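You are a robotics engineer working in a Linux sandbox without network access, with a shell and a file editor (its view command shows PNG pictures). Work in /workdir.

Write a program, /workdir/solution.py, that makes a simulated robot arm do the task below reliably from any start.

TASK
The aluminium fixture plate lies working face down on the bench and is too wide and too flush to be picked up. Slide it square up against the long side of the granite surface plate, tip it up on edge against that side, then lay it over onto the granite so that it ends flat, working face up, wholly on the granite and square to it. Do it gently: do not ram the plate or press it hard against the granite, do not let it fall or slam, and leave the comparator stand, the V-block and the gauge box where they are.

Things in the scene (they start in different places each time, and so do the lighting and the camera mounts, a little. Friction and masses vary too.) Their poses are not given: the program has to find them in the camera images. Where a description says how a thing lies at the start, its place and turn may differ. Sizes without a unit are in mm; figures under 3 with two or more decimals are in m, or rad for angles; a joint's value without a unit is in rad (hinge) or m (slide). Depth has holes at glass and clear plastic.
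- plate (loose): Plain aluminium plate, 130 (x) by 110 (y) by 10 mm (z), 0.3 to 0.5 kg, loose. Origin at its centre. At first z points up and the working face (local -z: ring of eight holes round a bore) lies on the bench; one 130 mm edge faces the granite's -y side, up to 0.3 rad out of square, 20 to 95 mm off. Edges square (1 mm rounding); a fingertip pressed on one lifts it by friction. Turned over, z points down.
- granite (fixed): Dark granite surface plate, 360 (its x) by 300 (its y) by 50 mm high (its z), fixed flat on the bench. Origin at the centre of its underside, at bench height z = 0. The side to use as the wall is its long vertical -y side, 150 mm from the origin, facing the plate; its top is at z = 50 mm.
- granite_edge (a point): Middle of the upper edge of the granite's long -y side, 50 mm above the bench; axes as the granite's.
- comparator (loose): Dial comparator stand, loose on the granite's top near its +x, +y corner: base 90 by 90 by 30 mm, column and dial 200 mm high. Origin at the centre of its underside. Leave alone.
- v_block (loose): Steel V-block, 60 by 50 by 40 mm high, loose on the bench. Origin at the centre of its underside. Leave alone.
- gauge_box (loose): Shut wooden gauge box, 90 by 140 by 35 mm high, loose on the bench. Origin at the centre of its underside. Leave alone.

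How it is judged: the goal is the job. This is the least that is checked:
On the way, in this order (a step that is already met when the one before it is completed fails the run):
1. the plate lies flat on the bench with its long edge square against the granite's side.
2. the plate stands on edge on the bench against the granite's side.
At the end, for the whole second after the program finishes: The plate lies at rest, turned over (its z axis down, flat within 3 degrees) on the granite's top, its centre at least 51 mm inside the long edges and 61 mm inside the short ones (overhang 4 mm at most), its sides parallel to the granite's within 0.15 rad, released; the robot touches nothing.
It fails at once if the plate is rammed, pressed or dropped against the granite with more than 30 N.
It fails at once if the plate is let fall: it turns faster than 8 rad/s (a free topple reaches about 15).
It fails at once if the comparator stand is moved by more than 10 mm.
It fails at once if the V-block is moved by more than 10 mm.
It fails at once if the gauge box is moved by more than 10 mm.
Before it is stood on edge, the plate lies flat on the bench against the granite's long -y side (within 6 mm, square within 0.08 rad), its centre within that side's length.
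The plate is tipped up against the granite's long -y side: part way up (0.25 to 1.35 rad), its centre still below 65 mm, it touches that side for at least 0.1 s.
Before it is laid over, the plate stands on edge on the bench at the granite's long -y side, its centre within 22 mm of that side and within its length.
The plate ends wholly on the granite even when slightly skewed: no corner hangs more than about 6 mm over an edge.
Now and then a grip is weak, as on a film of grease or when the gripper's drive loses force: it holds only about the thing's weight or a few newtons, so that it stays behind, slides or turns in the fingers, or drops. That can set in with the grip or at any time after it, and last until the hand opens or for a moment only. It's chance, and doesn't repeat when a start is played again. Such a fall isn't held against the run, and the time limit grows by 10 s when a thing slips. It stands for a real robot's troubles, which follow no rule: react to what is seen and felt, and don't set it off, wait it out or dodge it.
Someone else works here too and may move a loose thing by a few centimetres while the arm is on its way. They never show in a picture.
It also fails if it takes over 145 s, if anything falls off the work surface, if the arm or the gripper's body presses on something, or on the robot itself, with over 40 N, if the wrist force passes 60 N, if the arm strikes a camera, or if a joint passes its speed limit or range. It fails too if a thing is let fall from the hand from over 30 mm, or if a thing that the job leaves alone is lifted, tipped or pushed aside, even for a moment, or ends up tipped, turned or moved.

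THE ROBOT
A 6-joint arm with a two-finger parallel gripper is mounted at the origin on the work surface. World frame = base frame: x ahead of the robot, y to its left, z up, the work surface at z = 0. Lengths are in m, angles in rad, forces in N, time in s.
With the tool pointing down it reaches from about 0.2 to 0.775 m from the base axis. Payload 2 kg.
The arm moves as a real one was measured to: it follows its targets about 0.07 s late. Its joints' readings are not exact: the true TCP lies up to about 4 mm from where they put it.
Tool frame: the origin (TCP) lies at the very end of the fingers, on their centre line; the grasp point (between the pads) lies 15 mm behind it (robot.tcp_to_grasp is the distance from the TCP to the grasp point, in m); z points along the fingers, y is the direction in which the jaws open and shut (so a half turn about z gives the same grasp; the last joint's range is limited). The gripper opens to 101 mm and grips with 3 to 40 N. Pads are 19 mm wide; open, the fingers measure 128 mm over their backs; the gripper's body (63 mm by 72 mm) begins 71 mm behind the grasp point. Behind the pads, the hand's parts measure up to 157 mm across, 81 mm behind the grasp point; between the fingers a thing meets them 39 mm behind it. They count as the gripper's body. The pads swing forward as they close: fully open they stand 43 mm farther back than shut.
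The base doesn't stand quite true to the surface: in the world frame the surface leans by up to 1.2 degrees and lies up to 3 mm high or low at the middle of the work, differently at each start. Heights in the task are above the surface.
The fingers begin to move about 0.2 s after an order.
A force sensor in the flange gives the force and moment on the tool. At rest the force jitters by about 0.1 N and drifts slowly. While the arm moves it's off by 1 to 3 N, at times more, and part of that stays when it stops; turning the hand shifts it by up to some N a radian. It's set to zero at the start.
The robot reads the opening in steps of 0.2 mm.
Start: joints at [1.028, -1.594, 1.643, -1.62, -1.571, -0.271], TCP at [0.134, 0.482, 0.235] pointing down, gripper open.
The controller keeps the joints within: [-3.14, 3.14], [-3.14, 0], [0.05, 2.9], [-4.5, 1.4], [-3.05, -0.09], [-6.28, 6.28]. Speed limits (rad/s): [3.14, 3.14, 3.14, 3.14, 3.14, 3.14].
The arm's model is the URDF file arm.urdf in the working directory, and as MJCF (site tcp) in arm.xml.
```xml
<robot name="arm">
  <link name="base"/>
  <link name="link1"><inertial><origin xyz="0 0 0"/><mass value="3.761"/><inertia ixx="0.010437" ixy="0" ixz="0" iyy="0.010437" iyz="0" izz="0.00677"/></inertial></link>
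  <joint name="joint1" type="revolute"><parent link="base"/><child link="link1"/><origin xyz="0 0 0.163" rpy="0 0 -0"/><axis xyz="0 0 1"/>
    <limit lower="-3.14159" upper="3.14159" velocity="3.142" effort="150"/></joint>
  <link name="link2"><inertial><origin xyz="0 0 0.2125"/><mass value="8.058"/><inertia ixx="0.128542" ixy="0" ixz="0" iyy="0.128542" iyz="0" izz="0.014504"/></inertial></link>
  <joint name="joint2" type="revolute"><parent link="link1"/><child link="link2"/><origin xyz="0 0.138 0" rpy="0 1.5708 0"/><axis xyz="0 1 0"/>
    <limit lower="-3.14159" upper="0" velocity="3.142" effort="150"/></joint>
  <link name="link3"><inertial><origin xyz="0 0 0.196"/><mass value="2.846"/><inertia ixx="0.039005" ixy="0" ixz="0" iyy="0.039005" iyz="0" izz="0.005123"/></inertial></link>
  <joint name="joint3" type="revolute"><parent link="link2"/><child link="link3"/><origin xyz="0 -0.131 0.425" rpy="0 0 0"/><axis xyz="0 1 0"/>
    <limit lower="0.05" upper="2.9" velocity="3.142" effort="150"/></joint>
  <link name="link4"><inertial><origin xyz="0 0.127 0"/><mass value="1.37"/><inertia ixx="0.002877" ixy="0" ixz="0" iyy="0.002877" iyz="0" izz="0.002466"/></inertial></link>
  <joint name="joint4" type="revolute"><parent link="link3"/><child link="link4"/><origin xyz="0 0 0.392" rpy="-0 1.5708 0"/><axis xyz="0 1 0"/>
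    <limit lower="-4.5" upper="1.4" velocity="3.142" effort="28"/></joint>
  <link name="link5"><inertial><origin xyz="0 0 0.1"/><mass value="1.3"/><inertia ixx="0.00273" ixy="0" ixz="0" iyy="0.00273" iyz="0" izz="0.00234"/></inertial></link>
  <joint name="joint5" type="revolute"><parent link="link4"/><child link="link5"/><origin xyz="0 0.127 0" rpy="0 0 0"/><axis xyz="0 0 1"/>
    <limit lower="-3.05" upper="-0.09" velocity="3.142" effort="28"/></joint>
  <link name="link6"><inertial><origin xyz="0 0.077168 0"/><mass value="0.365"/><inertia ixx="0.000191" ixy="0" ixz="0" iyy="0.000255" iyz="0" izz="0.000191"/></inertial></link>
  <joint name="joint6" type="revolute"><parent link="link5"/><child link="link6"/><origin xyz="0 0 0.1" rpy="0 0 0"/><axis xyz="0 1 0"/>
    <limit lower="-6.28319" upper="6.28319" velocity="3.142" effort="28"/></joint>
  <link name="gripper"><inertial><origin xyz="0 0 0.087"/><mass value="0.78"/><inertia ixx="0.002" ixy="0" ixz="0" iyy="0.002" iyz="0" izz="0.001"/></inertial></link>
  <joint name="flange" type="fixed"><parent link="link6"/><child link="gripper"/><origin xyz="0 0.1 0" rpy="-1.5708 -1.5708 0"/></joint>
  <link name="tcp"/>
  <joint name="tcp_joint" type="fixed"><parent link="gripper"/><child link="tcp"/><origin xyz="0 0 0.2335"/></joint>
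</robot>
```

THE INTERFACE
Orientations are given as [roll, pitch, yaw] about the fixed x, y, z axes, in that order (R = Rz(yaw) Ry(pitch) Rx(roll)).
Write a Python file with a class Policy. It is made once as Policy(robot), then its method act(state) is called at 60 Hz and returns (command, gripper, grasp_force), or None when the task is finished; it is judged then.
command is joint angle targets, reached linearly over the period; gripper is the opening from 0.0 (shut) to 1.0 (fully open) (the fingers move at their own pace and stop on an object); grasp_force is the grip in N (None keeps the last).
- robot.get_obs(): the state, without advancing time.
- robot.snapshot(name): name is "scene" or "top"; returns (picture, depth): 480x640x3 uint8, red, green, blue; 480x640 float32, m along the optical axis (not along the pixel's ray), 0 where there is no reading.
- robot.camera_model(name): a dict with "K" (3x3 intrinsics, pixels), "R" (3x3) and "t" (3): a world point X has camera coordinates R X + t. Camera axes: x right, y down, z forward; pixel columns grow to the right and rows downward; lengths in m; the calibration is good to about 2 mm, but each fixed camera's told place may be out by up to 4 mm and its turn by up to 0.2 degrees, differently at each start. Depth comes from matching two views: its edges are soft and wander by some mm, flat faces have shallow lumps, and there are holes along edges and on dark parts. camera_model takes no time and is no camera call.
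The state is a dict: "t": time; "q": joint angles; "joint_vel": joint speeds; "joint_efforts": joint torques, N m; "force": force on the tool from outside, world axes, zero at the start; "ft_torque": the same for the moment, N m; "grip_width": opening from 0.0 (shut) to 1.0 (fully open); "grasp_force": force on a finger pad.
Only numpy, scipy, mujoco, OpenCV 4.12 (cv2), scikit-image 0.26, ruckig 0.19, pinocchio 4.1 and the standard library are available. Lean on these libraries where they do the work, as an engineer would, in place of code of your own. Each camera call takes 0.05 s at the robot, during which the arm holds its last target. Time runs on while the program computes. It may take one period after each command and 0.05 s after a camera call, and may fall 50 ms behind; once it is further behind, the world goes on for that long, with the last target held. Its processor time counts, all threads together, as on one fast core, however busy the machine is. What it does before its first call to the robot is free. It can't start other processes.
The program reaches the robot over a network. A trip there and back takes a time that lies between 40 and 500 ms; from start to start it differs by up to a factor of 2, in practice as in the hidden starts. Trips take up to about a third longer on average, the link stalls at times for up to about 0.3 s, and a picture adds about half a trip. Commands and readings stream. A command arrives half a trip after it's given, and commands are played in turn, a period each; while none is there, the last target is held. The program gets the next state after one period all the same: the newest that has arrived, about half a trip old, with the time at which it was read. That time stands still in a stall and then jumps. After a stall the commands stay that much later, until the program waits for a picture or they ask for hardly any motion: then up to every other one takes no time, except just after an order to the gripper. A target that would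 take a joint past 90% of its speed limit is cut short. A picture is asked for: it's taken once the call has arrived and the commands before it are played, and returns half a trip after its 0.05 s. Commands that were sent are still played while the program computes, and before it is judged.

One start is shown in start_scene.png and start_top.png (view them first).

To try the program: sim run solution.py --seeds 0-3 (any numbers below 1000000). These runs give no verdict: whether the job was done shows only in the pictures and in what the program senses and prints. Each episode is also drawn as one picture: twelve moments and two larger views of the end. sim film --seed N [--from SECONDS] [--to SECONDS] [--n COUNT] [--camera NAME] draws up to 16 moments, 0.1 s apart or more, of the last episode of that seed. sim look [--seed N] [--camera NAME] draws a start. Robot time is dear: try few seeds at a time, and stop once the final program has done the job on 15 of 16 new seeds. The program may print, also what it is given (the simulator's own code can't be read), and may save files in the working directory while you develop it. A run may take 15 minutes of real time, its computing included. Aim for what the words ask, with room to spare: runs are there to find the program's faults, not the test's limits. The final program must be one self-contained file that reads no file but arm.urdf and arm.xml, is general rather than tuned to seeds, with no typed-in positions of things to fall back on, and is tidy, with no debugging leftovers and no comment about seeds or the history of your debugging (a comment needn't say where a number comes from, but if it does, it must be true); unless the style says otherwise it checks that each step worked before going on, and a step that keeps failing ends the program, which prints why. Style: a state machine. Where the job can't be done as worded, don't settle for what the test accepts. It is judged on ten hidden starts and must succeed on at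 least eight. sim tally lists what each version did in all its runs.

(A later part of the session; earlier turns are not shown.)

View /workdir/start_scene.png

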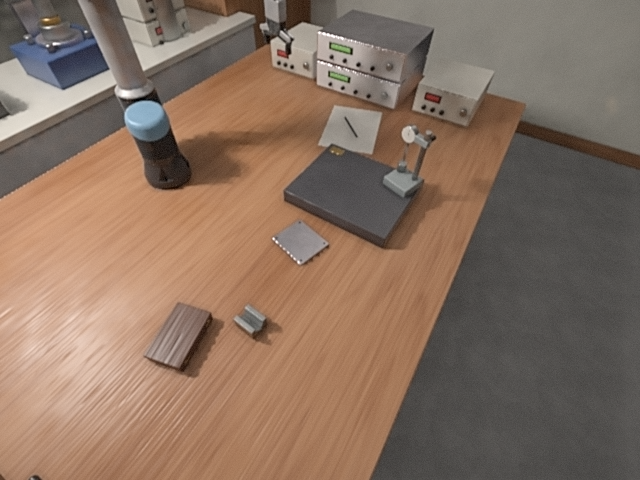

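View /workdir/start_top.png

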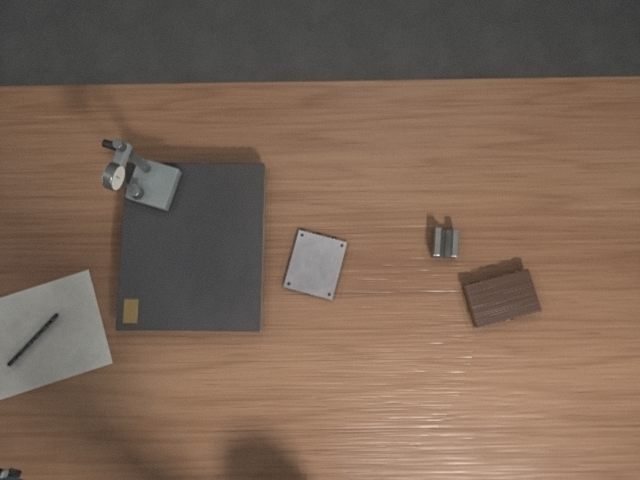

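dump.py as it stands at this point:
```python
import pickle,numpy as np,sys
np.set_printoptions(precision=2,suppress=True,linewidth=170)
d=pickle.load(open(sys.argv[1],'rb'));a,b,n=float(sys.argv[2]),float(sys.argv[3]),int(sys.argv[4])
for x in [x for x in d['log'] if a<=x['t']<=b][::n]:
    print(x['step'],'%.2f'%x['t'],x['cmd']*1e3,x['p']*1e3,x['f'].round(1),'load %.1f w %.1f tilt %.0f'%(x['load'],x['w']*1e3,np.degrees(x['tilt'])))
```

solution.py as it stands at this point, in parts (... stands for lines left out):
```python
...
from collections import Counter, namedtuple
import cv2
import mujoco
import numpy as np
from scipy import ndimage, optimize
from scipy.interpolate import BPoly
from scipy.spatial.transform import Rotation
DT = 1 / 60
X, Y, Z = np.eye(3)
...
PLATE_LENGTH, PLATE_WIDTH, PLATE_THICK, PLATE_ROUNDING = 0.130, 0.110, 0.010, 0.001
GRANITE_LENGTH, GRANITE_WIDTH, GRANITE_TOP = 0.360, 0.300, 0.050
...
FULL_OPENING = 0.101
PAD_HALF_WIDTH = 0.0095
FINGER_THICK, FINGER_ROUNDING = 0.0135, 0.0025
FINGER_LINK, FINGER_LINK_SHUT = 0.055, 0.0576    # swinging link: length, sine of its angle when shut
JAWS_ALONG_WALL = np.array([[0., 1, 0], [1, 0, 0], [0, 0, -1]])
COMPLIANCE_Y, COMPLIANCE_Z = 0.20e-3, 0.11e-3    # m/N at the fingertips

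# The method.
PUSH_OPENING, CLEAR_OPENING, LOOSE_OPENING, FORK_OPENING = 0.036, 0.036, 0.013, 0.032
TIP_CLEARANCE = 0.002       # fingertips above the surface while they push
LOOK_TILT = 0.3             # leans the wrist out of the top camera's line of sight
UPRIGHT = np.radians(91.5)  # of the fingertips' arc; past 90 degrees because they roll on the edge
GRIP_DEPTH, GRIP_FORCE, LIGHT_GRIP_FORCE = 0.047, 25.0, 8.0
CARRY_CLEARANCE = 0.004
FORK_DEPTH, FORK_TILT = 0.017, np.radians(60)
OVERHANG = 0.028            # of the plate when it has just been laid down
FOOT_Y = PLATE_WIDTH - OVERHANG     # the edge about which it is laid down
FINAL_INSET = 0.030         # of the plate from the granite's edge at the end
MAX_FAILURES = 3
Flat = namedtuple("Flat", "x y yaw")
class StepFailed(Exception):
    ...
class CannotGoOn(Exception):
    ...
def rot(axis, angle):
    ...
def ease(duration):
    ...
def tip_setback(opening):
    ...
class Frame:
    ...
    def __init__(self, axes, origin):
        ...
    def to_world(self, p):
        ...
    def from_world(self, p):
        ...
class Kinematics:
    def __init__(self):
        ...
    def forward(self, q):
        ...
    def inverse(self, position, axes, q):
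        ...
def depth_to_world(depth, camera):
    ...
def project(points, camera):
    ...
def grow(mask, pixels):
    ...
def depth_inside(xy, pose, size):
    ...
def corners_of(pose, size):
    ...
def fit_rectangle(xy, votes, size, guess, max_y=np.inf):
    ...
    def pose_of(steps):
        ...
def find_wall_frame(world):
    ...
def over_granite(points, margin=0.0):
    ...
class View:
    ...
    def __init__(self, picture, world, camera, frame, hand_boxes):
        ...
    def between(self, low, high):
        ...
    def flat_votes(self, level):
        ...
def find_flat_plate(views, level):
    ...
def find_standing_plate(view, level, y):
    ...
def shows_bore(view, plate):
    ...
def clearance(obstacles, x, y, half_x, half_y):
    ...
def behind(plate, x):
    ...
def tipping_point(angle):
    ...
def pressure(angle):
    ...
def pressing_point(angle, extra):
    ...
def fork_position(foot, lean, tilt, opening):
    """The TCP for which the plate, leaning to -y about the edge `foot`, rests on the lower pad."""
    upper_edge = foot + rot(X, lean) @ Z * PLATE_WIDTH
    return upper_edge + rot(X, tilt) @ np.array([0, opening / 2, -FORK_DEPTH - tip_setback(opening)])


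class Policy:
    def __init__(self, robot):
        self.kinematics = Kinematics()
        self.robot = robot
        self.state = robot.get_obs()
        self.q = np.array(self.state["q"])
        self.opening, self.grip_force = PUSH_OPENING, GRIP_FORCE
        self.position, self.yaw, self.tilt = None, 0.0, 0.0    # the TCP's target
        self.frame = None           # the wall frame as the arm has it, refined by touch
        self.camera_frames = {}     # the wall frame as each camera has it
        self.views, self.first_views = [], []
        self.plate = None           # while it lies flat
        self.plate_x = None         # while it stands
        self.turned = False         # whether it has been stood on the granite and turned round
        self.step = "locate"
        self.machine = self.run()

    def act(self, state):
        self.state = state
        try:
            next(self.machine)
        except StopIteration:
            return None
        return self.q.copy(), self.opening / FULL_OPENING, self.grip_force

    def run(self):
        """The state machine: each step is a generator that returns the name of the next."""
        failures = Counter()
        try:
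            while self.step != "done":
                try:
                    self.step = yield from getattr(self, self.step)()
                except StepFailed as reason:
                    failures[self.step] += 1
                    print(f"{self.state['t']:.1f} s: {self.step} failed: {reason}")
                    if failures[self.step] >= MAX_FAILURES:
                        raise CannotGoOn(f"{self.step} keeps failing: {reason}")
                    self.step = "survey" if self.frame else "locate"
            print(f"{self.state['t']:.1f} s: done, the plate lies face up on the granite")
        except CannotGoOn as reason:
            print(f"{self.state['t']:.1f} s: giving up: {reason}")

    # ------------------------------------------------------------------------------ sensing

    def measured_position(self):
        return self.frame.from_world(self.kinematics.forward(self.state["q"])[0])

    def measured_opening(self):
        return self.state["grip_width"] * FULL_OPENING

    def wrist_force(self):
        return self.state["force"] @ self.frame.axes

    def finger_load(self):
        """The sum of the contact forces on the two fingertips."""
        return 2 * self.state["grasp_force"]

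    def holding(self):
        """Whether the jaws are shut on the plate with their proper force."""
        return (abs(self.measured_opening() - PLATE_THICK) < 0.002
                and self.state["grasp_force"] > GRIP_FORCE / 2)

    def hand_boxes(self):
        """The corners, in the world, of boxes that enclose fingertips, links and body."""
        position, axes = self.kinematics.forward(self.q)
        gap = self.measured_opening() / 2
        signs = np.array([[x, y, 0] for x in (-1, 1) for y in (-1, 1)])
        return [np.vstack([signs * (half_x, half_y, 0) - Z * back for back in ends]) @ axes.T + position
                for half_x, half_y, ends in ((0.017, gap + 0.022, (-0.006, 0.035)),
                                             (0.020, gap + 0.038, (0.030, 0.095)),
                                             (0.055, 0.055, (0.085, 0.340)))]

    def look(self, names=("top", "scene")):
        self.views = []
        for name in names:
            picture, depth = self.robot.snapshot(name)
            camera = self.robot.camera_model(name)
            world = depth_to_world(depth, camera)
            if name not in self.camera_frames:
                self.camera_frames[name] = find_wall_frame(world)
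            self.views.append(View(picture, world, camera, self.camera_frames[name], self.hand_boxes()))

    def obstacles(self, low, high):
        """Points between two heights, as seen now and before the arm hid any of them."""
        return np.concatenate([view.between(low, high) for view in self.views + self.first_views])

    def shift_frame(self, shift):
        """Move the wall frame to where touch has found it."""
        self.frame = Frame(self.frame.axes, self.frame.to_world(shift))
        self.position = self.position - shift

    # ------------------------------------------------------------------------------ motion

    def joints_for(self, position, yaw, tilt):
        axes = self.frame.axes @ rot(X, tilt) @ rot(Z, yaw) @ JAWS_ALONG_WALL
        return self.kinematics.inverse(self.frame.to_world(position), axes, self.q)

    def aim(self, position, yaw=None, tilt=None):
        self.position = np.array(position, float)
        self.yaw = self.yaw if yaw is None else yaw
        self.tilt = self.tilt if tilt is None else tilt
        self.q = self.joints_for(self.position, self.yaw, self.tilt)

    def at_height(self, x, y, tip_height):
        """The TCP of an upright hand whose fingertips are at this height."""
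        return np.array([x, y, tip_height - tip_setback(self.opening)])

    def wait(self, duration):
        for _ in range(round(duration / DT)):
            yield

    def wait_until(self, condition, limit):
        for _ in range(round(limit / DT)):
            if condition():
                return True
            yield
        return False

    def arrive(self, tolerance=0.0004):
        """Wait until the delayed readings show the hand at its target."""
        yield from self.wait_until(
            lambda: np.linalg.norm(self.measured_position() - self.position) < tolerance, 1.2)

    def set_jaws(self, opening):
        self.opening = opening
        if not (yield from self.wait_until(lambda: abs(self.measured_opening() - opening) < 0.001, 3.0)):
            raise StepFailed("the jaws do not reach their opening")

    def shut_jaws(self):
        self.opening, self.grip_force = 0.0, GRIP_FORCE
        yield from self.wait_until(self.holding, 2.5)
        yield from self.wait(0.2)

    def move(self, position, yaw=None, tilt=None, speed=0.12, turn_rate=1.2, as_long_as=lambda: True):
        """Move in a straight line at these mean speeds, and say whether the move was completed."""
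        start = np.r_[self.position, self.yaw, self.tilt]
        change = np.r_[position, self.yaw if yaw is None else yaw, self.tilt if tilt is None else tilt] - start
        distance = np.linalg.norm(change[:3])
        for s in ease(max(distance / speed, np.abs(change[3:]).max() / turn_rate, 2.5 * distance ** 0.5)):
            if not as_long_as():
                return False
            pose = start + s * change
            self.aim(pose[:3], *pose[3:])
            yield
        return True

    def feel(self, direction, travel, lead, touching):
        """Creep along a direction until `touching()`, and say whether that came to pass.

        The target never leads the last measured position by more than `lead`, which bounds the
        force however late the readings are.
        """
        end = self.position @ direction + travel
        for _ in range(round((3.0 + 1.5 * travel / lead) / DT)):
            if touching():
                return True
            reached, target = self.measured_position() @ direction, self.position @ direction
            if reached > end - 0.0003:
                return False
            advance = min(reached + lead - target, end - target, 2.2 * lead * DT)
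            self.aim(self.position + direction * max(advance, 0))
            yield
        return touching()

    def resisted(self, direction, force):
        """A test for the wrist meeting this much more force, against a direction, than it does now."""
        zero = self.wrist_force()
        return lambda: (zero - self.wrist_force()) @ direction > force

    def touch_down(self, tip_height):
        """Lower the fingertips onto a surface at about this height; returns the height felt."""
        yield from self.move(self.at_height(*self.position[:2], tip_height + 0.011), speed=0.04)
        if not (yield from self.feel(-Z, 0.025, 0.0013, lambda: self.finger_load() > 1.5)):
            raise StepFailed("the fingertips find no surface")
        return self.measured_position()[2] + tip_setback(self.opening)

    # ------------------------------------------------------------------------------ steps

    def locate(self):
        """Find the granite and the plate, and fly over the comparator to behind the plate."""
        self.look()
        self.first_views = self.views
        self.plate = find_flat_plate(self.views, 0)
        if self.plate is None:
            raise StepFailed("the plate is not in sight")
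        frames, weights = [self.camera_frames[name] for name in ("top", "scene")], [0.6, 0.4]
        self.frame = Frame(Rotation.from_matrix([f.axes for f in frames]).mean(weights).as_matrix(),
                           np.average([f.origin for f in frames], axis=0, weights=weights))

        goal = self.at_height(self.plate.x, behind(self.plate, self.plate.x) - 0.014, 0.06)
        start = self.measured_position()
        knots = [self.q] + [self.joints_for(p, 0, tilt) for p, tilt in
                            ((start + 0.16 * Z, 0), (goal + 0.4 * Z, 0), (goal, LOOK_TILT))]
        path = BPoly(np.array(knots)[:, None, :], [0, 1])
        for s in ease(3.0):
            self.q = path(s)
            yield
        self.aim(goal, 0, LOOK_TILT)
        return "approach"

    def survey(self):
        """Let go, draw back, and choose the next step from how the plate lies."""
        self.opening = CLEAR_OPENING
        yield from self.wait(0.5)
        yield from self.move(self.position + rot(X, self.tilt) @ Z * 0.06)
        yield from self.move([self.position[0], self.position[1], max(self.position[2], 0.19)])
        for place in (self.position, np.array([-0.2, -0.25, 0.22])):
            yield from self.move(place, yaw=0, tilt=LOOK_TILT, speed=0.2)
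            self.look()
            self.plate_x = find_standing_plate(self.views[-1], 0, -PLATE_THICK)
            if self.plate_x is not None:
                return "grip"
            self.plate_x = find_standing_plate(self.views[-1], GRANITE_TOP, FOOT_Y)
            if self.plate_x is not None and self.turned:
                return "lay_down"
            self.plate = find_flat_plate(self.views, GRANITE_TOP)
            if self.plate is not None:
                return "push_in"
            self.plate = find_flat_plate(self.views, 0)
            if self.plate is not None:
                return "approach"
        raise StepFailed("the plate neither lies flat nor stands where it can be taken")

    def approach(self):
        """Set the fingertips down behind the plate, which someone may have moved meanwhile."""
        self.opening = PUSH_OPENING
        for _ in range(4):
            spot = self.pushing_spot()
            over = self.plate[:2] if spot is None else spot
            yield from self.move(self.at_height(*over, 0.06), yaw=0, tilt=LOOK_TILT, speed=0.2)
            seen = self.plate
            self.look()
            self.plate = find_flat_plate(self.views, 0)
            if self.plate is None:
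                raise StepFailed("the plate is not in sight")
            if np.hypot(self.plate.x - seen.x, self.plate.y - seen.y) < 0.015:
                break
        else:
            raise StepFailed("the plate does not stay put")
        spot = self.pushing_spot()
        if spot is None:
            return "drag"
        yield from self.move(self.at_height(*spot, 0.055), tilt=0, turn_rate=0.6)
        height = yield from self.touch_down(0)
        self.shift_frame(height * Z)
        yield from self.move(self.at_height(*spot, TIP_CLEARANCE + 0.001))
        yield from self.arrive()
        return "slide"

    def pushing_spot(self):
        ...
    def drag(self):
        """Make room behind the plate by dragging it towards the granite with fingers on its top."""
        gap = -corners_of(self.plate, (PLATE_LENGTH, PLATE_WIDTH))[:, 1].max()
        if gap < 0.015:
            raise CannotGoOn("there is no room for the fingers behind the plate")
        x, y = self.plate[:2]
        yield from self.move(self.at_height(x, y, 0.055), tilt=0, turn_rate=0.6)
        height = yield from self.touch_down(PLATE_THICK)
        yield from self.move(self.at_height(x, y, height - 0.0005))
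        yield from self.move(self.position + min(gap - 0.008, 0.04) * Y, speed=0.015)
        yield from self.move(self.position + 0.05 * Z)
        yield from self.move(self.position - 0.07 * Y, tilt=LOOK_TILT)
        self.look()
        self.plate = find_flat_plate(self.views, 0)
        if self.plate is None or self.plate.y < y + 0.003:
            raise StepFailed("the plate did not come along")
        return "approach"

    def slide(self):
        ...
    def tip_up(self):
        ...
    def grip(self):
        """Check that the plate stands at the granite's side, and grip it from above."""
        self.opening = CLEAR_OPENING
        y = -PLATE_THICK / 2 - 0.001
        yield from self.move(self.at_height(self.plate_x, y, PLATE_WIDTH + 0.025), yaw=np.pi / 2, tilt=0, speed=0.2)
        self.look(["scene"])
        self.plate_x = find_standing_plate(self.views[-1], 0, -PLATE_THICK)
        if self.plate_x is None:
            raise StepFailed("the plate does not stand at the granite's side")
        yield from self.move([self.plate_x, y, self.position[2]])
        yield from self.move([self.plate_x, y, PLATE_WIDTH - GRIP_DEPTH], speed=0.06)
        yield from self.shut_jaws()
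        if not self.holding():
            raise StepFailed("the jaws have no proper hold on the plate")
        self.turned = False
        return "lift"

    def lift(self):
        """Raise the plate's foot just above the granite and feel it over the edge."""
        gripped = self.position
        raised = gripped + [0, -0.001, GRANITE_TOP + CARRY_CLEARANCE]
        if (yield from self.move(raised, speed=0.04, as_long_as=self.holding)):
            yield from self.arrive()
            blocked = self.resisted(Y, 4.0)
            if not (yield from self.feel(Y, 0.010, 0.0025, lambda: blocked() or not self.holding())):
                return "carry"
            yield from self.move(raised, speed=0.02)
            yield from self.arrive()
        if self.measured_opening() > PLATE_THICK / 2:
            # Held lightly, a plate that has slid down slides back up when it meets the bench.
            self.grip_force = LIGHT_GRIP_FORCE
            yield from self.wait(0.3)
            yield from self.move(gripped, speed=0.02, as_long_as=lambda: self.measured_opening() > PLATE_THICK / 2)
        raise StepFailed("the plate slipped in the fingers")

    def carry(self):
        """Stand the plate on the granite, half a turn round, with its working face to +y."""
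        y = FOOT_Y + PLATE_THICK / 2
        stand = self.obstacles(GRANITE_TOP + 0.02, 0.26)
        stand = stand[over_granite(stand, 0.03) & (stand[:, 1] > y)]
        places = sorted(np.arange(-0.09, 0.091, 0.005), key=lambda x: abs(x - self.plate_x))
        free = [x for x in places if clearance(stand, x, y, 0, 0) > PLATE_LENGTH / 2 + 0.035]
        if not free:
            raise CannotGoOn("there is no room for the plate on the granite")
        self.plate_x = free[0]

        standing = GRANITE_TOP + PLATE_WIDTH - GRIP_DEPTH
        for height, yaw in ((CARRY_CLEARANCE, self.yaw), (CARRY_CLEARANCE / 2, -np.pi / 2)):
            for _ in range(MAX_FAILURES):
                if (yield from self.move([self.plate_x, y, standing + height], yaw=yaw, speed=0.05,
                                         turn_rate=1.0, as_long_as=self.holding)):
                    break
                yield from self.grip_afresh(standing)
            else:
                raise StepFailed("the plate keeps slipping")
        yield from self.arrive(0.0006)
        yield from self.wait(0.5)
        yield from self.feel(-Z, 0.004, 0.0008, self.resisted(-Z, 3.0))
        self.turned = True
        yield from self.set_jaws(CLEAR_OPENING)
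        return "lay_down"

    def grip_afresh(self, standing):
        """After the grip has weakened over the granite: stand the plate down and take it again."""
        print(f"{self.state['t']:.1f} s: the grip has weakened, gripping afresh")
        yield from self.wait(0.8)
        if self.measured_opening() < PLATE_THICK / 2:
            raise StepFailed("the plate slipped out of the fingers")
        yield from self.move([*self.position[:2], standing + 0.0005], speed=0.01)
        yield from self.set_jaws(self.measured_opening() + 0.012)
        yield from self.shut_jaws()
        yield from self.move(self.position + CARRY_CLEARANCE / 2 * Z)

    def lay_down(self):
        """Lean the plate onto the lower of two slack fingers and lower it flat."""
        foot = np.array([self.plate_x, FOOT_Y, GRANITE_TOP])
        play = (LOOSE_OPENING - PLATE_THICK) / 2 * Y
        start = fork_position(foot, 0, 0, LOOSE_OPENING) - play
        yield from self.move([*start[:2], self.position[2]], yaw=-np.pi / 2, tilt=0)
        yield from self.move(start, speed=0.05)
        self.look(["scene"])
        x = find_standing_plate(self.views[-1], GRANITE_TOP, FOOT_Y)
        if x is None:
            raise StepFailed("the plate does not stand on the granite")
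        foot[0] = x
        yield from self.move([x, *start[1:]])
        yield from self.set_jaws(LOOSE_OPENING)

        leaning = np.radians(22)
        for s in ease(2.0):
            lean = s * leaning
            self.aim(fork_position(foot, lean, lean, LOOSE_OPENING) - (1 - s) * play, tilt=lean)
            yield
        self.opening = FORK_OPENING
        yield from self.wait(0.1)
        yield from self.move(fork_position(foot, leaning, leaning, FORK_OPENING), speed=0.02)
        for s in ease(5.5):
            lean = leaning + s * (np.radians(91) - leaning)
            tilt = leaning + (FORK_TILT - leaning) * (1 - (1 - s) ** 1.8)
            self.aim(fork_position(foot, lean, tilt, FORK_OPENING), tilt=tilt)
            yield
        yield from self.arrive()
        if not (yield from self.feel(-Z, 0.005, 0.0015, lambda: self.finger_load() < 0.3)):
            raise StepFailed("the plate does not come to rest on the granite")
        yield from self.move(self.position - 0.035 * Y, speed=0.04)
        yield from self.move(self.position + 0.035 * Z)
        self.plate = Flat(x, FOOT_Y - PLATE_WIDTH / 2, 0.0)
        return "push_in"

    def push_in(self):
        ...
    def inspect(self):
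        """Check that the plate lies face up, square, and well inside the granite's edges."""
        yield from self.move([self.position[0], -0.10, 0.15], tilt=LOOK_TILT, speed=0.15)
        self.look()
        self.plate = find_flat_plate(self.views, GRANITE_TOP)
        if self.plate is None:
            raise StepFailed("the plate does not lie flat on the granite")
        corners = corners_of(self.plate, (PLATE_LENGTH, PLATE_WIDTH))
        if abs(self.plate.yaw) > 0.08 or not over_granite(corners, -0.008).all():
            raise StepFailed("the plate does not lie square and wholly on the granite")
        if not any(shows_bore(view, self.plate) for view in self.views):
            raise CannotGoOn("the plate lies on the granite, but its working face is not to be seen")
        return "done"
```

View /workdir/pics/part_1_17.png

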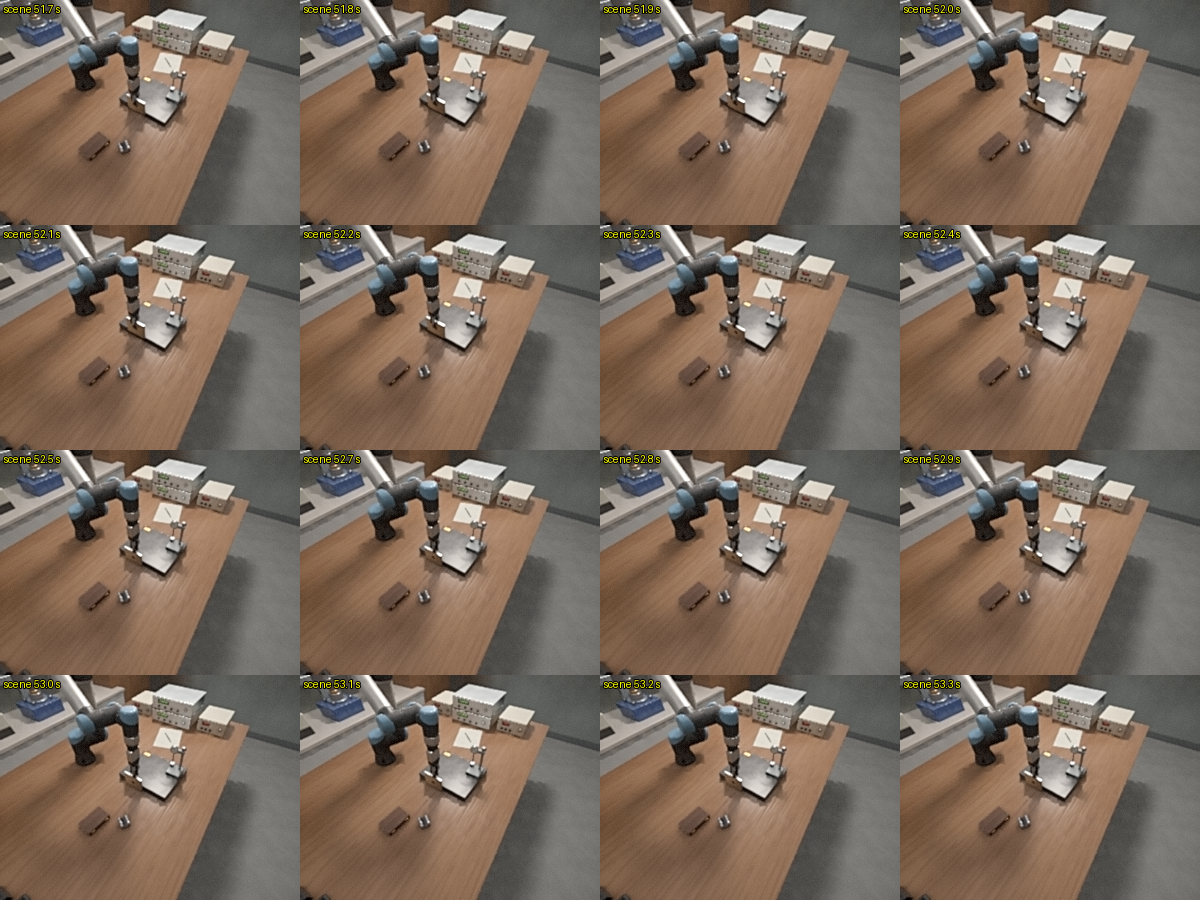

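```bash
cd /workdir; python - <<'E'
s=open('solution.py').read()
def rep(a,b):
    global s
    assert s.count(a)==1,a
    s=s.replace(a,b)
def block(a,b,new):
    global s
    i=s.index(a);j=s.index(b,i);s=s[:i]+new+s[j:]
rep('''    def aim(self''','''    def in_reach(self, position, yaw, tilt):
        """Whether the arm reaches a pose with its elbow still bent."""
        try:
            return self.joints_for(position, yaw, tilt)[2] > 0.4
        except CannotGoOn:
            return False

    def look_tilt(self, position):
        return LOOK_TILT if self.in_reach(position, 0, LOOK_TILT) else 0.0

    def aim(self''')
block("        start = self.measured_position()\n        knots","        for s in ease(3.0)",'''        tilt = self.look_tilt(goal)
        last = self.joints_for(goal, 0, tilt)
        rise = self.joints_for(self.measured_position() + 0.16 * Z, 0, 0)
        descent = last + 4 * (self.joints_for(goal + 0.1 * Z, 0, tilt) - last)
        path = BPoly(np.array([self.q, rise, descent, last])[:, None, :], [0, 1])
''')
rep("self.aim(goal, 0, LOOK_TILT)","self.aim(goal, 0, tilt)")
rep('''            over = self.plate[:2] if spot is None else spot
            yield from self.move(self.at_height(*over, 0.06), yaw=0, tilt=LOOK_TILT, speed=0.2)
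''','''            hover = self.at_height(*(spot or self.plate[:2]), 0.06)
            yield from self.move(hover, yaw=0, tilt=self.look_tilt(hover), speed=0.2)
''')
rep("self.move(place, yaw=0, tilt=LOOK_TILT,","self.move(place, yaw=0, tilt=self.look_tilt(place),")
rep('''        yield from self.move([self.position[0], -0.10, 0.15], tilt=LOOK_TILT, speed=0.15)
''','''        yield from self.move([self.position[0], -0.10, 0.12], tilt=LOOK_TILT, speed=0.15)
''')
rep('''        self.opening = CLEAR_OPENING
        yield from self.wait(0.5)''','''        self.opening, self.grip_force = CLEAR_OPENING, GRIP_FORCE
        yield from self.wait(0.5)''')
rep("self.opening, self.grip_force = 0.0, GRIP_FORCE","self.opening = 0.0")
rep('''            yield from self.arrive()
        if self.measured_opening() > PLATE_THICK / 2:''','''        yield from self.wait(0.8)
        if self.measured_opening() > PLATE_THICK / 2:''')
block("        free = [x for x in places","        standing = GRANITE_TOP",'''        self.plate_x = next((x for x in places if clearance(stand, x, y, 0, 0) > PLATE_LENGTH / 2 + 0.035
                             and self.in_reach(np.array([x, -0.045, 0.09]), -np.pi / 2, FORK_TILT)), None)
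        if self.plate_x is None:
            raise CannotGoOn("there is no room within reach for the plate on the granite")

''')
rep("height - 0.0005","height - 0.0008")
open('solution.py','w').write(s)
E
cat > reach2.py <<'E'
from solution import *
import itertools
class R:
    def get_obs(s): return dict(q=np.array([1.028,-1.594,1.643,-1.62,-1.571,-.271]))
for ox,oy,yaw,px,py in itertools.product((.48,.66),(-.06,.16),(-.2,.2),(-.06,.05),(-.16,-.24)):
    P=Policy(R());P.frame=Frame(rot(Z,yaw),np.array([ox,oy,0]));goal=np.array([px,py,.056])
    try:
        tilt=P.look_tilt(goal);last=P.joints_for(goal,0,tilt);rise=P.joints_for(P.measured_position()+.16*Z,0,0);de=last+4*(P.joints_for(goal+.1*Z,0,tilt)-last)
    except CannotGoOn: print('unreach',ox,oy,yaw,px,py);continue
    path=BPoly(np.array([P.q,rise,de,last])[:,None,:],[0,1]);Q=path(ease(3.));p=np.array([P.frame.from_world(P.kinematics.forward(q)[0]) for q in Q])
    far=np.linalg.norm(p[:,:2]-goal[:2],axis=1)
    P.q=P.joints_for(np.array([px,0,.117]),np.pi/2,0)
    print(ox,oy,yaw,px,py,tilt,'zmin granite %.3f, >30mm from goal %.3f'%(p[p[:,1]>-.05,2].min(),p[far>.03,2].min()),'v %.2f'%(abs(np.diff(Q,axis=0)).max()*60),'q3 %.2f'%Q[:,2].min(),[P.in_reach(np.array([x,-.045,.09]),-np.pi/2,FORK_TILT) for x in(-.08,-.04,0,.04)])
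E
python reach2.py; (cat solution.py devtail.py; echo "MODE='weak'"; cat inj.py) > d2.py; sim run d2.py --seeds 18
```

```text
0.48 -0.06 -0.2 -0.06 -0.16 0.3 zmin granite 0.235, >30mm from goal 0.183 v 1.61 q3 1.37 [False, False, False, False]
0.48 -0.06 -0.2 -0.06 -0.24 0.3 zmin granite 0.235, >30mm from goal 0.173 v 1.70 q3 1.33 [False, False, False, False]
0.48 -0.06 -0.2 0.05 -0.16 0.3 zmin granite 0.235, >30mm from goal 0.173 v 1.50 q3 1.28 [False, False, False, False]
0.48 -0.06 -0.2 0.05 -0.24 0.3 zmin granite 0.235, >30mm from goal 0.168 v 1.59 q3 1.22 [False, False, False, False]
0.48 -0.06 0.2 -0.06 -0.16 0.3 zmin granite 0.235, >30mm from goal 0.173 v 1.68 q3 1.27 [np.True_, np.True_, np.True_, np.True_]
0.48 -0.06 0.2 -0.06 -0.24 0.3 zmin granite 0.235, >30mm from goal 0.168 v 1.73 q3 1.16 [np.True_, np.True_, np.True_, np.True_]
0.48 -0.06 0.2 0.05 -0.16 0.3 zmin granite 0.235, >30mm from goal 0.168 v 1.57 q3 1.13 [False, False, False, False]
0.48 -0.06 0.2 0.05 -0.24 0.3 zmin granite 0.235, >30mm from goal 0.164 v 1.62 q3 0.98 [False, False, False, False]
0.48 0.16 -0.2 -0.06 -0.16 0.3 zmin granite 0.235, >30mm from goal 0.205 v 1.30 q3 1.42 [np.True_, np.True_, np.True_, np.True_]
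0.48 0.16 -0.2 -0.06 -0.24 0.3 zmin granite 0.235, >30mm from goal 0.200 v 1.46 q3 1.41 [np.True_, np.True_, np.True_, np.True_]
0.48 0.16 -0.2 0.05 -0.16 0.3 zmin granite 0.235, >30mm from goal 0.188 v 1.23 q3 1.37 [False, False, False, False]
0.48 0.16 -0.2 0.05 -0.24 0.3 zmin granite 0.235, >30mm from goal 0.183 v 1.36 q3 1.36 [False, False, False, False]
0.48 0.16 0.2 -0.06 -0.16 0.3 zmin granite 0.235, >30mm from goal 0.193 v 1.42 q3 1.36 [False, False, False, False]
0.48 0.16 0.2 -0.06 -0.24 0.3 zmin granite 0.235, >30mm from goal 0.188 v 1.52 q3 1.33 [False, False, False, False]
0.48 0.16 0.2 0.05 -0.16 0.3 zmin granite 0.235, >30mm from goal 0.183 v 1.32 q3 1.27 [False, False, False, False]
0.48 0.16 0.2 0.05 -0.24 0.3 zmin granite 0.235, >30mm from goal 0.178 v 1.41 q3 1.21 [False, False, False, False]
0.66 -0.06 -0.2 -0.06 -0.16 0.3 zmin granite 0.235, >30mm from goal 0.168 v 1.41 q3 1.20 [False, False, False, False]
0.66 -0.06 -0.2 -0.06 -0.24 0.3 zmin granite 0.235, >30mm from goal 0.163 v 1.50 q3 1.14 [False, False, False, False]
0.66 -0.06 -0.2 0.05 -0.16 0.3 zmin granite 0.235, >30mm from goal 0.164 v 1.35 q3 0.93 [False, False, False, False]
0.66 -0.06 -0.2 0.05 -0.24 0.3 zmin granite 0.235, >30mm from goal 0.160 v 1.43 q3 0.83 [False, False, False, False]
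0.66 -0.06 0.2 -0.06 -0.16 0.3 zmin granite 0.235, >30mm from goal 0.164 v 1.54 q3 0.92 [False, False, False, False]
0.66 -0.06 0.2 -0.06 -0.24 0.3 zmin granite 0.235, >30mm from goal 0.160 v 1.59 q3 0.69 [False, False, False, False]
0.66 -0.06 0.2 0.05 -0.16 0.3 zmin granite 0.235, >30mm from goal 0.161 v 1.46 q3 0.45 [False, False, False, False]
unreach 0.66 -0.06 0.2 0.05 -0.24
0.66 0.16 -0.2 -0.06 -0.16 0.3 zmin granite 0.235, >30mm from goal 0.183 v 1.15 q3 1.32 [False, False, False, False]
0.66 0.16 -0.2 -0.06 -0.24 0.3 zmin granite 0.235, >30mm from goal 0.178 v 1.27 q3 1.31 [False, False, False, False]
0.66 0.16 -0.2 0.05 -0.16 0.3 zmin granite 0.235, >30mm from goal 0.174 v 1.12 q3 1.15 [False, False, False, False]
0.66 0.16 -0.2 0.05 -0.24 0.3 zmin granite 0.235, >30mm from goal 0.169 v 1.22 q3 1.13 [False, False, False, False]
0.66 0.16 0.2 -0.06 -0.16 0.3 zmin granite 0.235, >30mm from goal 0.179 v 1.32 q3 1.13 [False, False, False, False]
0.66 0.16 0.2 -0.06 -0.24 0.3 zmin granite 0.235, >30mm from goal 0.174 v 1.39 q3 1.04 [False, False, False, False]
0.66 0.16 0.2 0.05 -0.16 0.3 zmin granite 0.235, >30mm from goal 0.170 v 1.25 q3 0.80 [False, False, False, False]
0.66 0.16 0.2 0.05 -0.24 0.3 zmin granite 0.235, >30mm from goal 0.171 v 1.33 q3 0.65 [False, False, False, False]
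seed 18: ran (47.82 s, 0.55 s of it while the program computed)
  peaks (forces smoothed over 0.04 s; joint_speed as a share of its limit): {'wrist_N': 14.87, 'joint_speed': 0.59}
  printed:
       flat 0 [ 1.37900e+01 -1.18566e+02  3.40000e-02]
    0.0 locate
    4.4 approach
       flat 0 [ 1.21410e+01 -1.19181e+02  5.40000e-02]
       shift [0.   0.   1.69]
    13.3 slide
       flat 0 [ 1.6242e+01 -5.5346e+01 -5.0000e-03]
       shift [-0.   -1.99 -0.  ]
    19.9 tip_up
    37.2 grip
       standing 0 19.2
    41.6 lift
    46.1 s: giving up: there is no room within reach for the plate on the granite
    46.1 carry
    data/run_83883.pkl origin [ 0.651 -0.029  0.006]
seed 18 drawn, picture: /workdir/pics/film_21_18.png
1 run
```

```bash
cd /workdir; python - <<'E'
s=open('solution.py').read()
s=s.replace("def in_reach(self, position, yaw, tilt)","def in_reach(self, position, tilt)").replace("return self.joints_for(position, yaw, tilt)[2]","return self.joints_for(position, self.yaw, tilt)[2]").replace("self.in_reach(position, 0, LOOK_TILT)","self.in_reach(position, LOOK_TILT)").replace("0.09]), -np.pi / 2, FORK_TILT)","0.09]), FORK_TILT)")
open('solution.py','w').write(s)
E
sed -i 's/,-np.pi\/2,FORK_TILT) for/,FORK_TILT).__bool__() for/; s/np.pi\/2,0)$/np.pi\/2,0);P.yaw=np.pi\/2/' reach2.py; python reach2.py | grep -c "True, True, True, True"; python reach2.py | grep False; (cat solution.py devtail.py; echo "MODE='weak'"; cat inj.py) > d2.py; sim run d2.py --seeds 18; python dump.py data/run_83883.pkl 46 54 12
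```

```text
31
seed 18: ran (80.04 s, 0.79 s of it while the program computed)
  peaks (forces smoothed over 0.04 s; joint_speed as a share of its limit): {'wrist_N': 17.46, 'joint_speed': 0.59}
  printed:
       flat 0 [ 1.36880e+01 -1.18578e+02  3.10000e-02]
    0.0 locate
    4.4 approach
       flat 0 [ 1.32600e+01 -1.17932e+02  4.50000e-02]
       shift [0.   0.   1.69]
    13.3 slide
       flat 0 [ 1.5952e+01 -5.5126e+01 -2.0000e-03]
       shift [-0.   -1.92 -0.  ]
    19.7 tip_up
    37.0 grip
       standing 0 18.7
    41.5 lift
    46.0 carry
    INJECT 46.2167
    46.8 s: the grip has weakened, gripping afresh
    56.4 lay_down
       standing 0.05 24.4
    68.8 push_in
       flat 0.05 [ 2.3903e+01  3.2213e+01 -1.1000e-02]
    76.1 inspect
       flat 0.05 [2.3937e+01 8.4653e+01 1.8000e-02]
    76.9 s: done, the plate lies face up on the granite
    76.9 done
    data/run_83883.pkl origin [ 0.651 -0.029  0.006]
seed 18 drawn, picture: /workdir/pics/film_22_18.png
1 run
carry 46.01 [ 18.69   3.02 117.  ] [ 18.49   2.72 116.66] [ 2.  -3.6 -3.6] load 45.4 w 9.4 tilt 0
carry 46.17 [ 18.75   6.39 117.  ] [ 18.45   3.01 116.56] [ 1.6 -3.7 -3.2] load 45.4 w 9.4 tilt 0
carry 46.32 [ 18.88  15.07 117.  ] [ 18.47   3.02 116.62] [ 1.8 -3.6 -3.2] load 45.4 w 9.4 tilt 0
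carry 46.59 [ 19.08  27.88 117.  ] [ 18.5    3.94 116.63] [ 1.9 -3.3 -3.3] load 45.4 w 9.4 tilt 0
carry 46.74 [ 19.32  43.04 117.  ] [ 18.53   6.03 116.6 ] [ 2.3 -4.3 -3. ] load 45.4 w 9.4 tilt 0
carry 46.96 [ 19.36  45.65 117.  ] [ 18.68  15.27 116.65] [ 1.2 -3.5 -3.2] load 5.9 w 9.9 tilt 0
carry 47.20 [ 19.36  45.65 117.  ] [ 18.92  31.11 116.62] [ 1.9 -3.4 -3.1] load 5.9 w 9.9 tilt 0
carry 47.39 [ 19.36  45.65 117.  ] [ 19.11  44.88 116.6 ] [ 2.4 -2.7 -3. ] load 5.9 w 9.9 tilt 0
carry 47.59 [ 19.36  45.65 117.  ] [ 19.13  45.71 116.64] [ 1.6 -3.8 -3.5] load 5.9 w 9.9 tilt 0
carry 47.80 [ 19.36  45.65 115.38] [ 19.14  45.67 116.62] [ 1.7 -3.4 -3.7] load 5.9 w 9.9 tilt 0
carry 47.98 [ 19.36  45.65 113.5 ] [ 19.12  45.67 116.61] [ 1.8 -3.6 -3.4] load 5.9 w 9.9 tilt 0
carry 48.21 [ 19.36  45.65 113.5 ] [ 19.16  45.63 116.61] [ 1.6 -3.5 -3.8] load 5.9 w 9.9 tilt 0
carry 48.41 [ 19.36  45.65 113.5 ] [ 19.14  45.65 114.58] [ 2.8 -3.2 -1.8] load 6.0 w 9.9 tilt 0
carry 48.60 [ 19.36  45.65 113.5 ] [ 19.68  45.7  114.38] [-0.6 -3.2  9.1] load 49.2 w 9.4 tilt 0
carry 48.80 [ 19.36  45.65 113.5 ] [ 19.35  45.66 113.56] [ 2.2 -4.1  1.2] load 0.0 w 21.5 tilt 0
carry 48.98 [ 19.36  45.65 113.5 ] [ 19.36  45.62 113.5 ] [ 2.4 -3.7  1.1] load 0.0 w 21.9 tilt 0
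carry 49.21 [ 19.36  45.65 113.5 ] [ 19.35  45.66 113.49] [ 2.4 -3.8  1.2] load 0.0 w 21.9 tilt 0
carry 49.33 [ 19.36  45.65 113.5 ] [ 19.36  45.65 113.51] [ 2.1 -3.7  0.9] load 0.0 w 21.9 tilt 0
carry 49.59 [ 19.36  45.65 113.5 ] [ 19.36  45.68 113.53] [ 2.3 -3.7  1.2] load 0.0 w 11.6 tilt 0
carry 49.81 [ 19.36  45.65 113.5 ] [ 19.42  45.67 113.66] [ 2.2 -3.6  2.2] load 47.1 w 9.4 tilt 0
carry 49.97 [ 19.37  46.67 115.54] [ 19.41  45.68 113.62] [ 1.7 -3.4  2.2] load 47.1 w 9.4 tilt 0
carry 50.21 [ 19.52  56.37 115.89] [ 19.44  45.66 113.63] [ 1.7 -3.3  2.2] load 47.1 w 9.4 tilt 0
carry 50.42 [ 19.76  71.47 116.44] [ 19.08  45.67 114.35] [ 2.6 -3.9 -2.8] load 45.7 w 9.4 tilt 0
carry 50.56 [ 19.95  83.78 116.88] [ 19.18  46.68 115.19] [ 2.5 -4.4 -3. ] load 45.7 w 9.4 tilt 0
carry 50.82 [ 20.  87. 117.] [ 19.37  58.88 115.6 ] [ 1.7 -3.7 -3.3] load 45.7 w 9.4 tilt 0
carry 51.02 [ 20.    87.   116.97] [ 19.6   74.04 116.16] [ 2.3 -4.  -2.9] load 45.7 w 9.4 tilt 0
carry 51.21 [ 20.   87.  116.9] [ 19.73  84.79 116.52] [ 1.9 -2.9 -3.3] load 45.7 w 9.4 tilt 0
carry 51.42 [ 20.   87.  116.8] [ 19.77  87.01 116.53] [ 2.  -3.9 -3.4] load 45.7 w 9.4 tilt 0
carry 51.62 [ 20.    87.   116.66] [ 19.77  87.01 116.54] [ 1.7 -3.3 -3.9] load 45.7 w 9.4 tilt 0
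carry 51.80 [ 20.   87.  116.5] [ 19.76  87.01 116.48] [ 1.2 -3.9 -3.8] load 45.7 w 9.4 tilt 0
carry 51.99 [ 20.    87.   116.31] [ 19.8   86.99 116.41] [ 1.  -3.5 -2.7] load 45.7 w 9.4 tilt 0
carry 52.12 [ 20.    87.   116.12] [ 19.79  86.99 116.32] [ 0.8 -3.4 -3.2] load 45.7 w 9.4 tilt 0
carry 52.38 [ 20.    87.   115.92] [ 19.78  87.   116.09] [-0.  -2.5 -3.8] load 45.6 w 9.4 tilt 0
carry 52.53 [ 20.    87.   115.72] [ 19.79  87.   115.99] [ 0.2 -2.6 -3.5] load 45.6 w 9.4 tilt 0
carry 52.80 [ 20.    87.   115.53] [ 19.77  87.04 115.72] [ 0.3 -1.7 -2.9] load 45.6 w 9.4 tilt 0
carry 52.96 [ 20.    87.   115.37] [ 19.8   86.97 115.56] [ 0.4 -0.6 -3.8] load 45.6 w 9.4 tilt 0
carry 53.14 [ 20.    87.   115.23] [ 19.75  86.98 115.33] [-0.4  1.3 -2.4] load 45.6 w 9.4 tilt 0
carry 53.38 [ 20.    87.   115.12] [ 19.79  86.98 115.19] [ 1.2  0.8 -3.6] load 45.6 w 9.4 tilt 0
carry 53.59 [ 20.    87.   115.04] [ 19.77  86.96 114.96] [ 1.6  1.1 -3.4] load 45.6 w 9.4 tilt 0
carry 53.81 [ 20.  87. 115.] [ 19.78  86.99 114.8 ] [ 2.6  0.8 -3.3] load 45.6 w 9.4 tilt 0
carry 53.96 [ 20.  87. 115.] [ 19.8   86.98 114.72] [ 1.9  0.8 -2.2] load 45.6 w 9.4 tilt 0
```

```bash
cd /workdir; python - <<'E'
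s=open('solution.py').read()
def rep(a,b):
    global s
    assert s.count(a)==1,a
    s=s.replace(a,b)
def block(a,b,new):
    global s
    i=s.index(a);j=s.index(b,i);s=s[:i]+new+s[j:]
rep("0.047, 25.0, 8.0","0.047, 25.0, 6.0")
rep('''    # ------------------------------------------------------------------------------ steps
''','''    def set_down(self, position):
        """Lower the plate to where it stands, and let go.

        The grip is eased first, so that a plate that has slid down in the fingers slides back up
        and is not pressed on what it meets.
        """
        self.grip_force = LIGHT_GRIP_FORCE
        yield from self.wait(0.3)
        yield from self.move(position - 0.0003 * Z, speed=0.02, as_long_as=self.plate_in_jaws)
        yield from self.wait(0.2)
        yield from self.set_jaws(CLEAR_OPENING)
        self.grip_force = GRIP_FORCE

    # ------------------------------------------------------------------------------ steps
''')
rep('''    def holding(self):''','''    def plate_in_jaws(self):
        return self.measured_opening() > PLATE_THICK / 2

    def holding(self):''')
block("        if self.measured_opening() > PLATE_THICK / 2:\n            # Held","        raise StepFailed(\"the plate slipped in",'''        if self.plate_in_jaws():
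            yield from self.set_down(gripped)
''')
block("        standing = GRANITE_TOP + PLATE_WIDTH","    def lay_down(",'''        standing = GRANITE_TOP + PLATE_WIDTH - GRIP_DEPTH
        goal = np.array([self.plate_x, y, standing + CARRY_CLEARANCE])
        for yaw in (self.yaw, -np.pi / 2):
            for _ in range(MAX_FAILURES):
                if (yield from self.move(goal, yaw=yaw, speed=0.05, turn_rate=1.0, as_long_as=self.holding)):
                    break
                yield from self.grip_afresh(standing)
            else:
                raise StepFailed("the plate keeps slipping")
        yield from self.set_down(goal - CARRY_CLEARANCE * Z)
        self.turned = True
        return "lay_down"

    def grip_afresh(self, standing):
        """After the grip has weakened over the granite: stand the plate down and take it again."""
        print(f"{self.state['t']:.1f} s: the grip has weakened, gripping afresh")
        yield from self.wait(0.5)
        if not self.plate_in_jaws():
            raise StepFailed("the plate slipped out of the fingers")
        yield from self.set_down(np.r_[self.position[:2], standing])
        yield from self.shut_jaws()
        yield from self.move(self.position + CARRY_CLEARANCE * Z)

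''')
open('solution.py','w').write(s)
E
cat > moved.py <<'E'
from solution import *
import pickle,sys
for fn in sys.argv[1:]:
    d=pickle.load(open(fn,'rb'));out=[]
    for name in('scene',):
      S=[s for s in d['snaps'] if s['name']==name];r=[]
      for s in (S[0],S[-1]):
        v=View(s['pic'],depth_to_world(s['depth'],s['cam']),s['cam'],Frame(*d['frames'][name]),[]);P=Frame(*d['frames'][name]).from_world(depth_to_world(s['depth'],s['cam']))
        m=((P[...,2]>.022)&(P[...,2]<.048)&(P[...,1]<-.13)&(P[...,1]>-.65)&(abs(P[...,0])<.3))|((P[...,2]>.07)&(P[...,2]<.09)&over_granite(P,.02)&(P[...,1]>.16))
        l,k=ndimage.label(m);r.append([P[l==i][:,:2].mean(0) for i in range(1,k+1) if (l==i).sum()>120])
      out=[(tuple((a*1e3).round().astype(int).tolist()),round(1e3*float(min(np.linalg.norm(a-b) for b in r[1])),1)) for a in r[0]]
    print(fn,out)
E
python moved.py data/run_*.pkl; sim film --seed 17 --from 52 --to 59.5 --n 16
```

```text
data/run_08201.pkl [((115, 233), 0.7), ((-57, -402), 0.6), ((81, -239), 1.2), ((108, -262), 0.4)]
data/run_29059.pkl [((121, 226), 0.6), ((-77, -366), 0.5), ((61, -233), 1.2), ((78, -263), 0.3)]
data/run_70143.pkl [((125, 239), 0.1), ((-20, -535), 1.2), ((186, -368), 15.7)]
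data/run_77099.pkl [((134, 239), 0.3), ((-114, -577), 0.6), ((13, -416), 0.4), ((19, -449), 0.5)]
data/run_83883.pkl [((125, 205), 0.9), ((-119, -370), 0.3), ((73, -252), 1.1), ((59, -280), 0.5)]
data/run_90821.pkl [((122, 223), 0.4), ((-243, -394), 0.6), ((-61, -312), 0.6), ((-58, -346), 0.1)]
data/run_96392.pkl [((132, 203), 0.8), ((-57, -330), 0.7), ((87, -232), 1.1), ((70, -257), 1.0)]
picture: /workdir/pics/part_2_17.png
```

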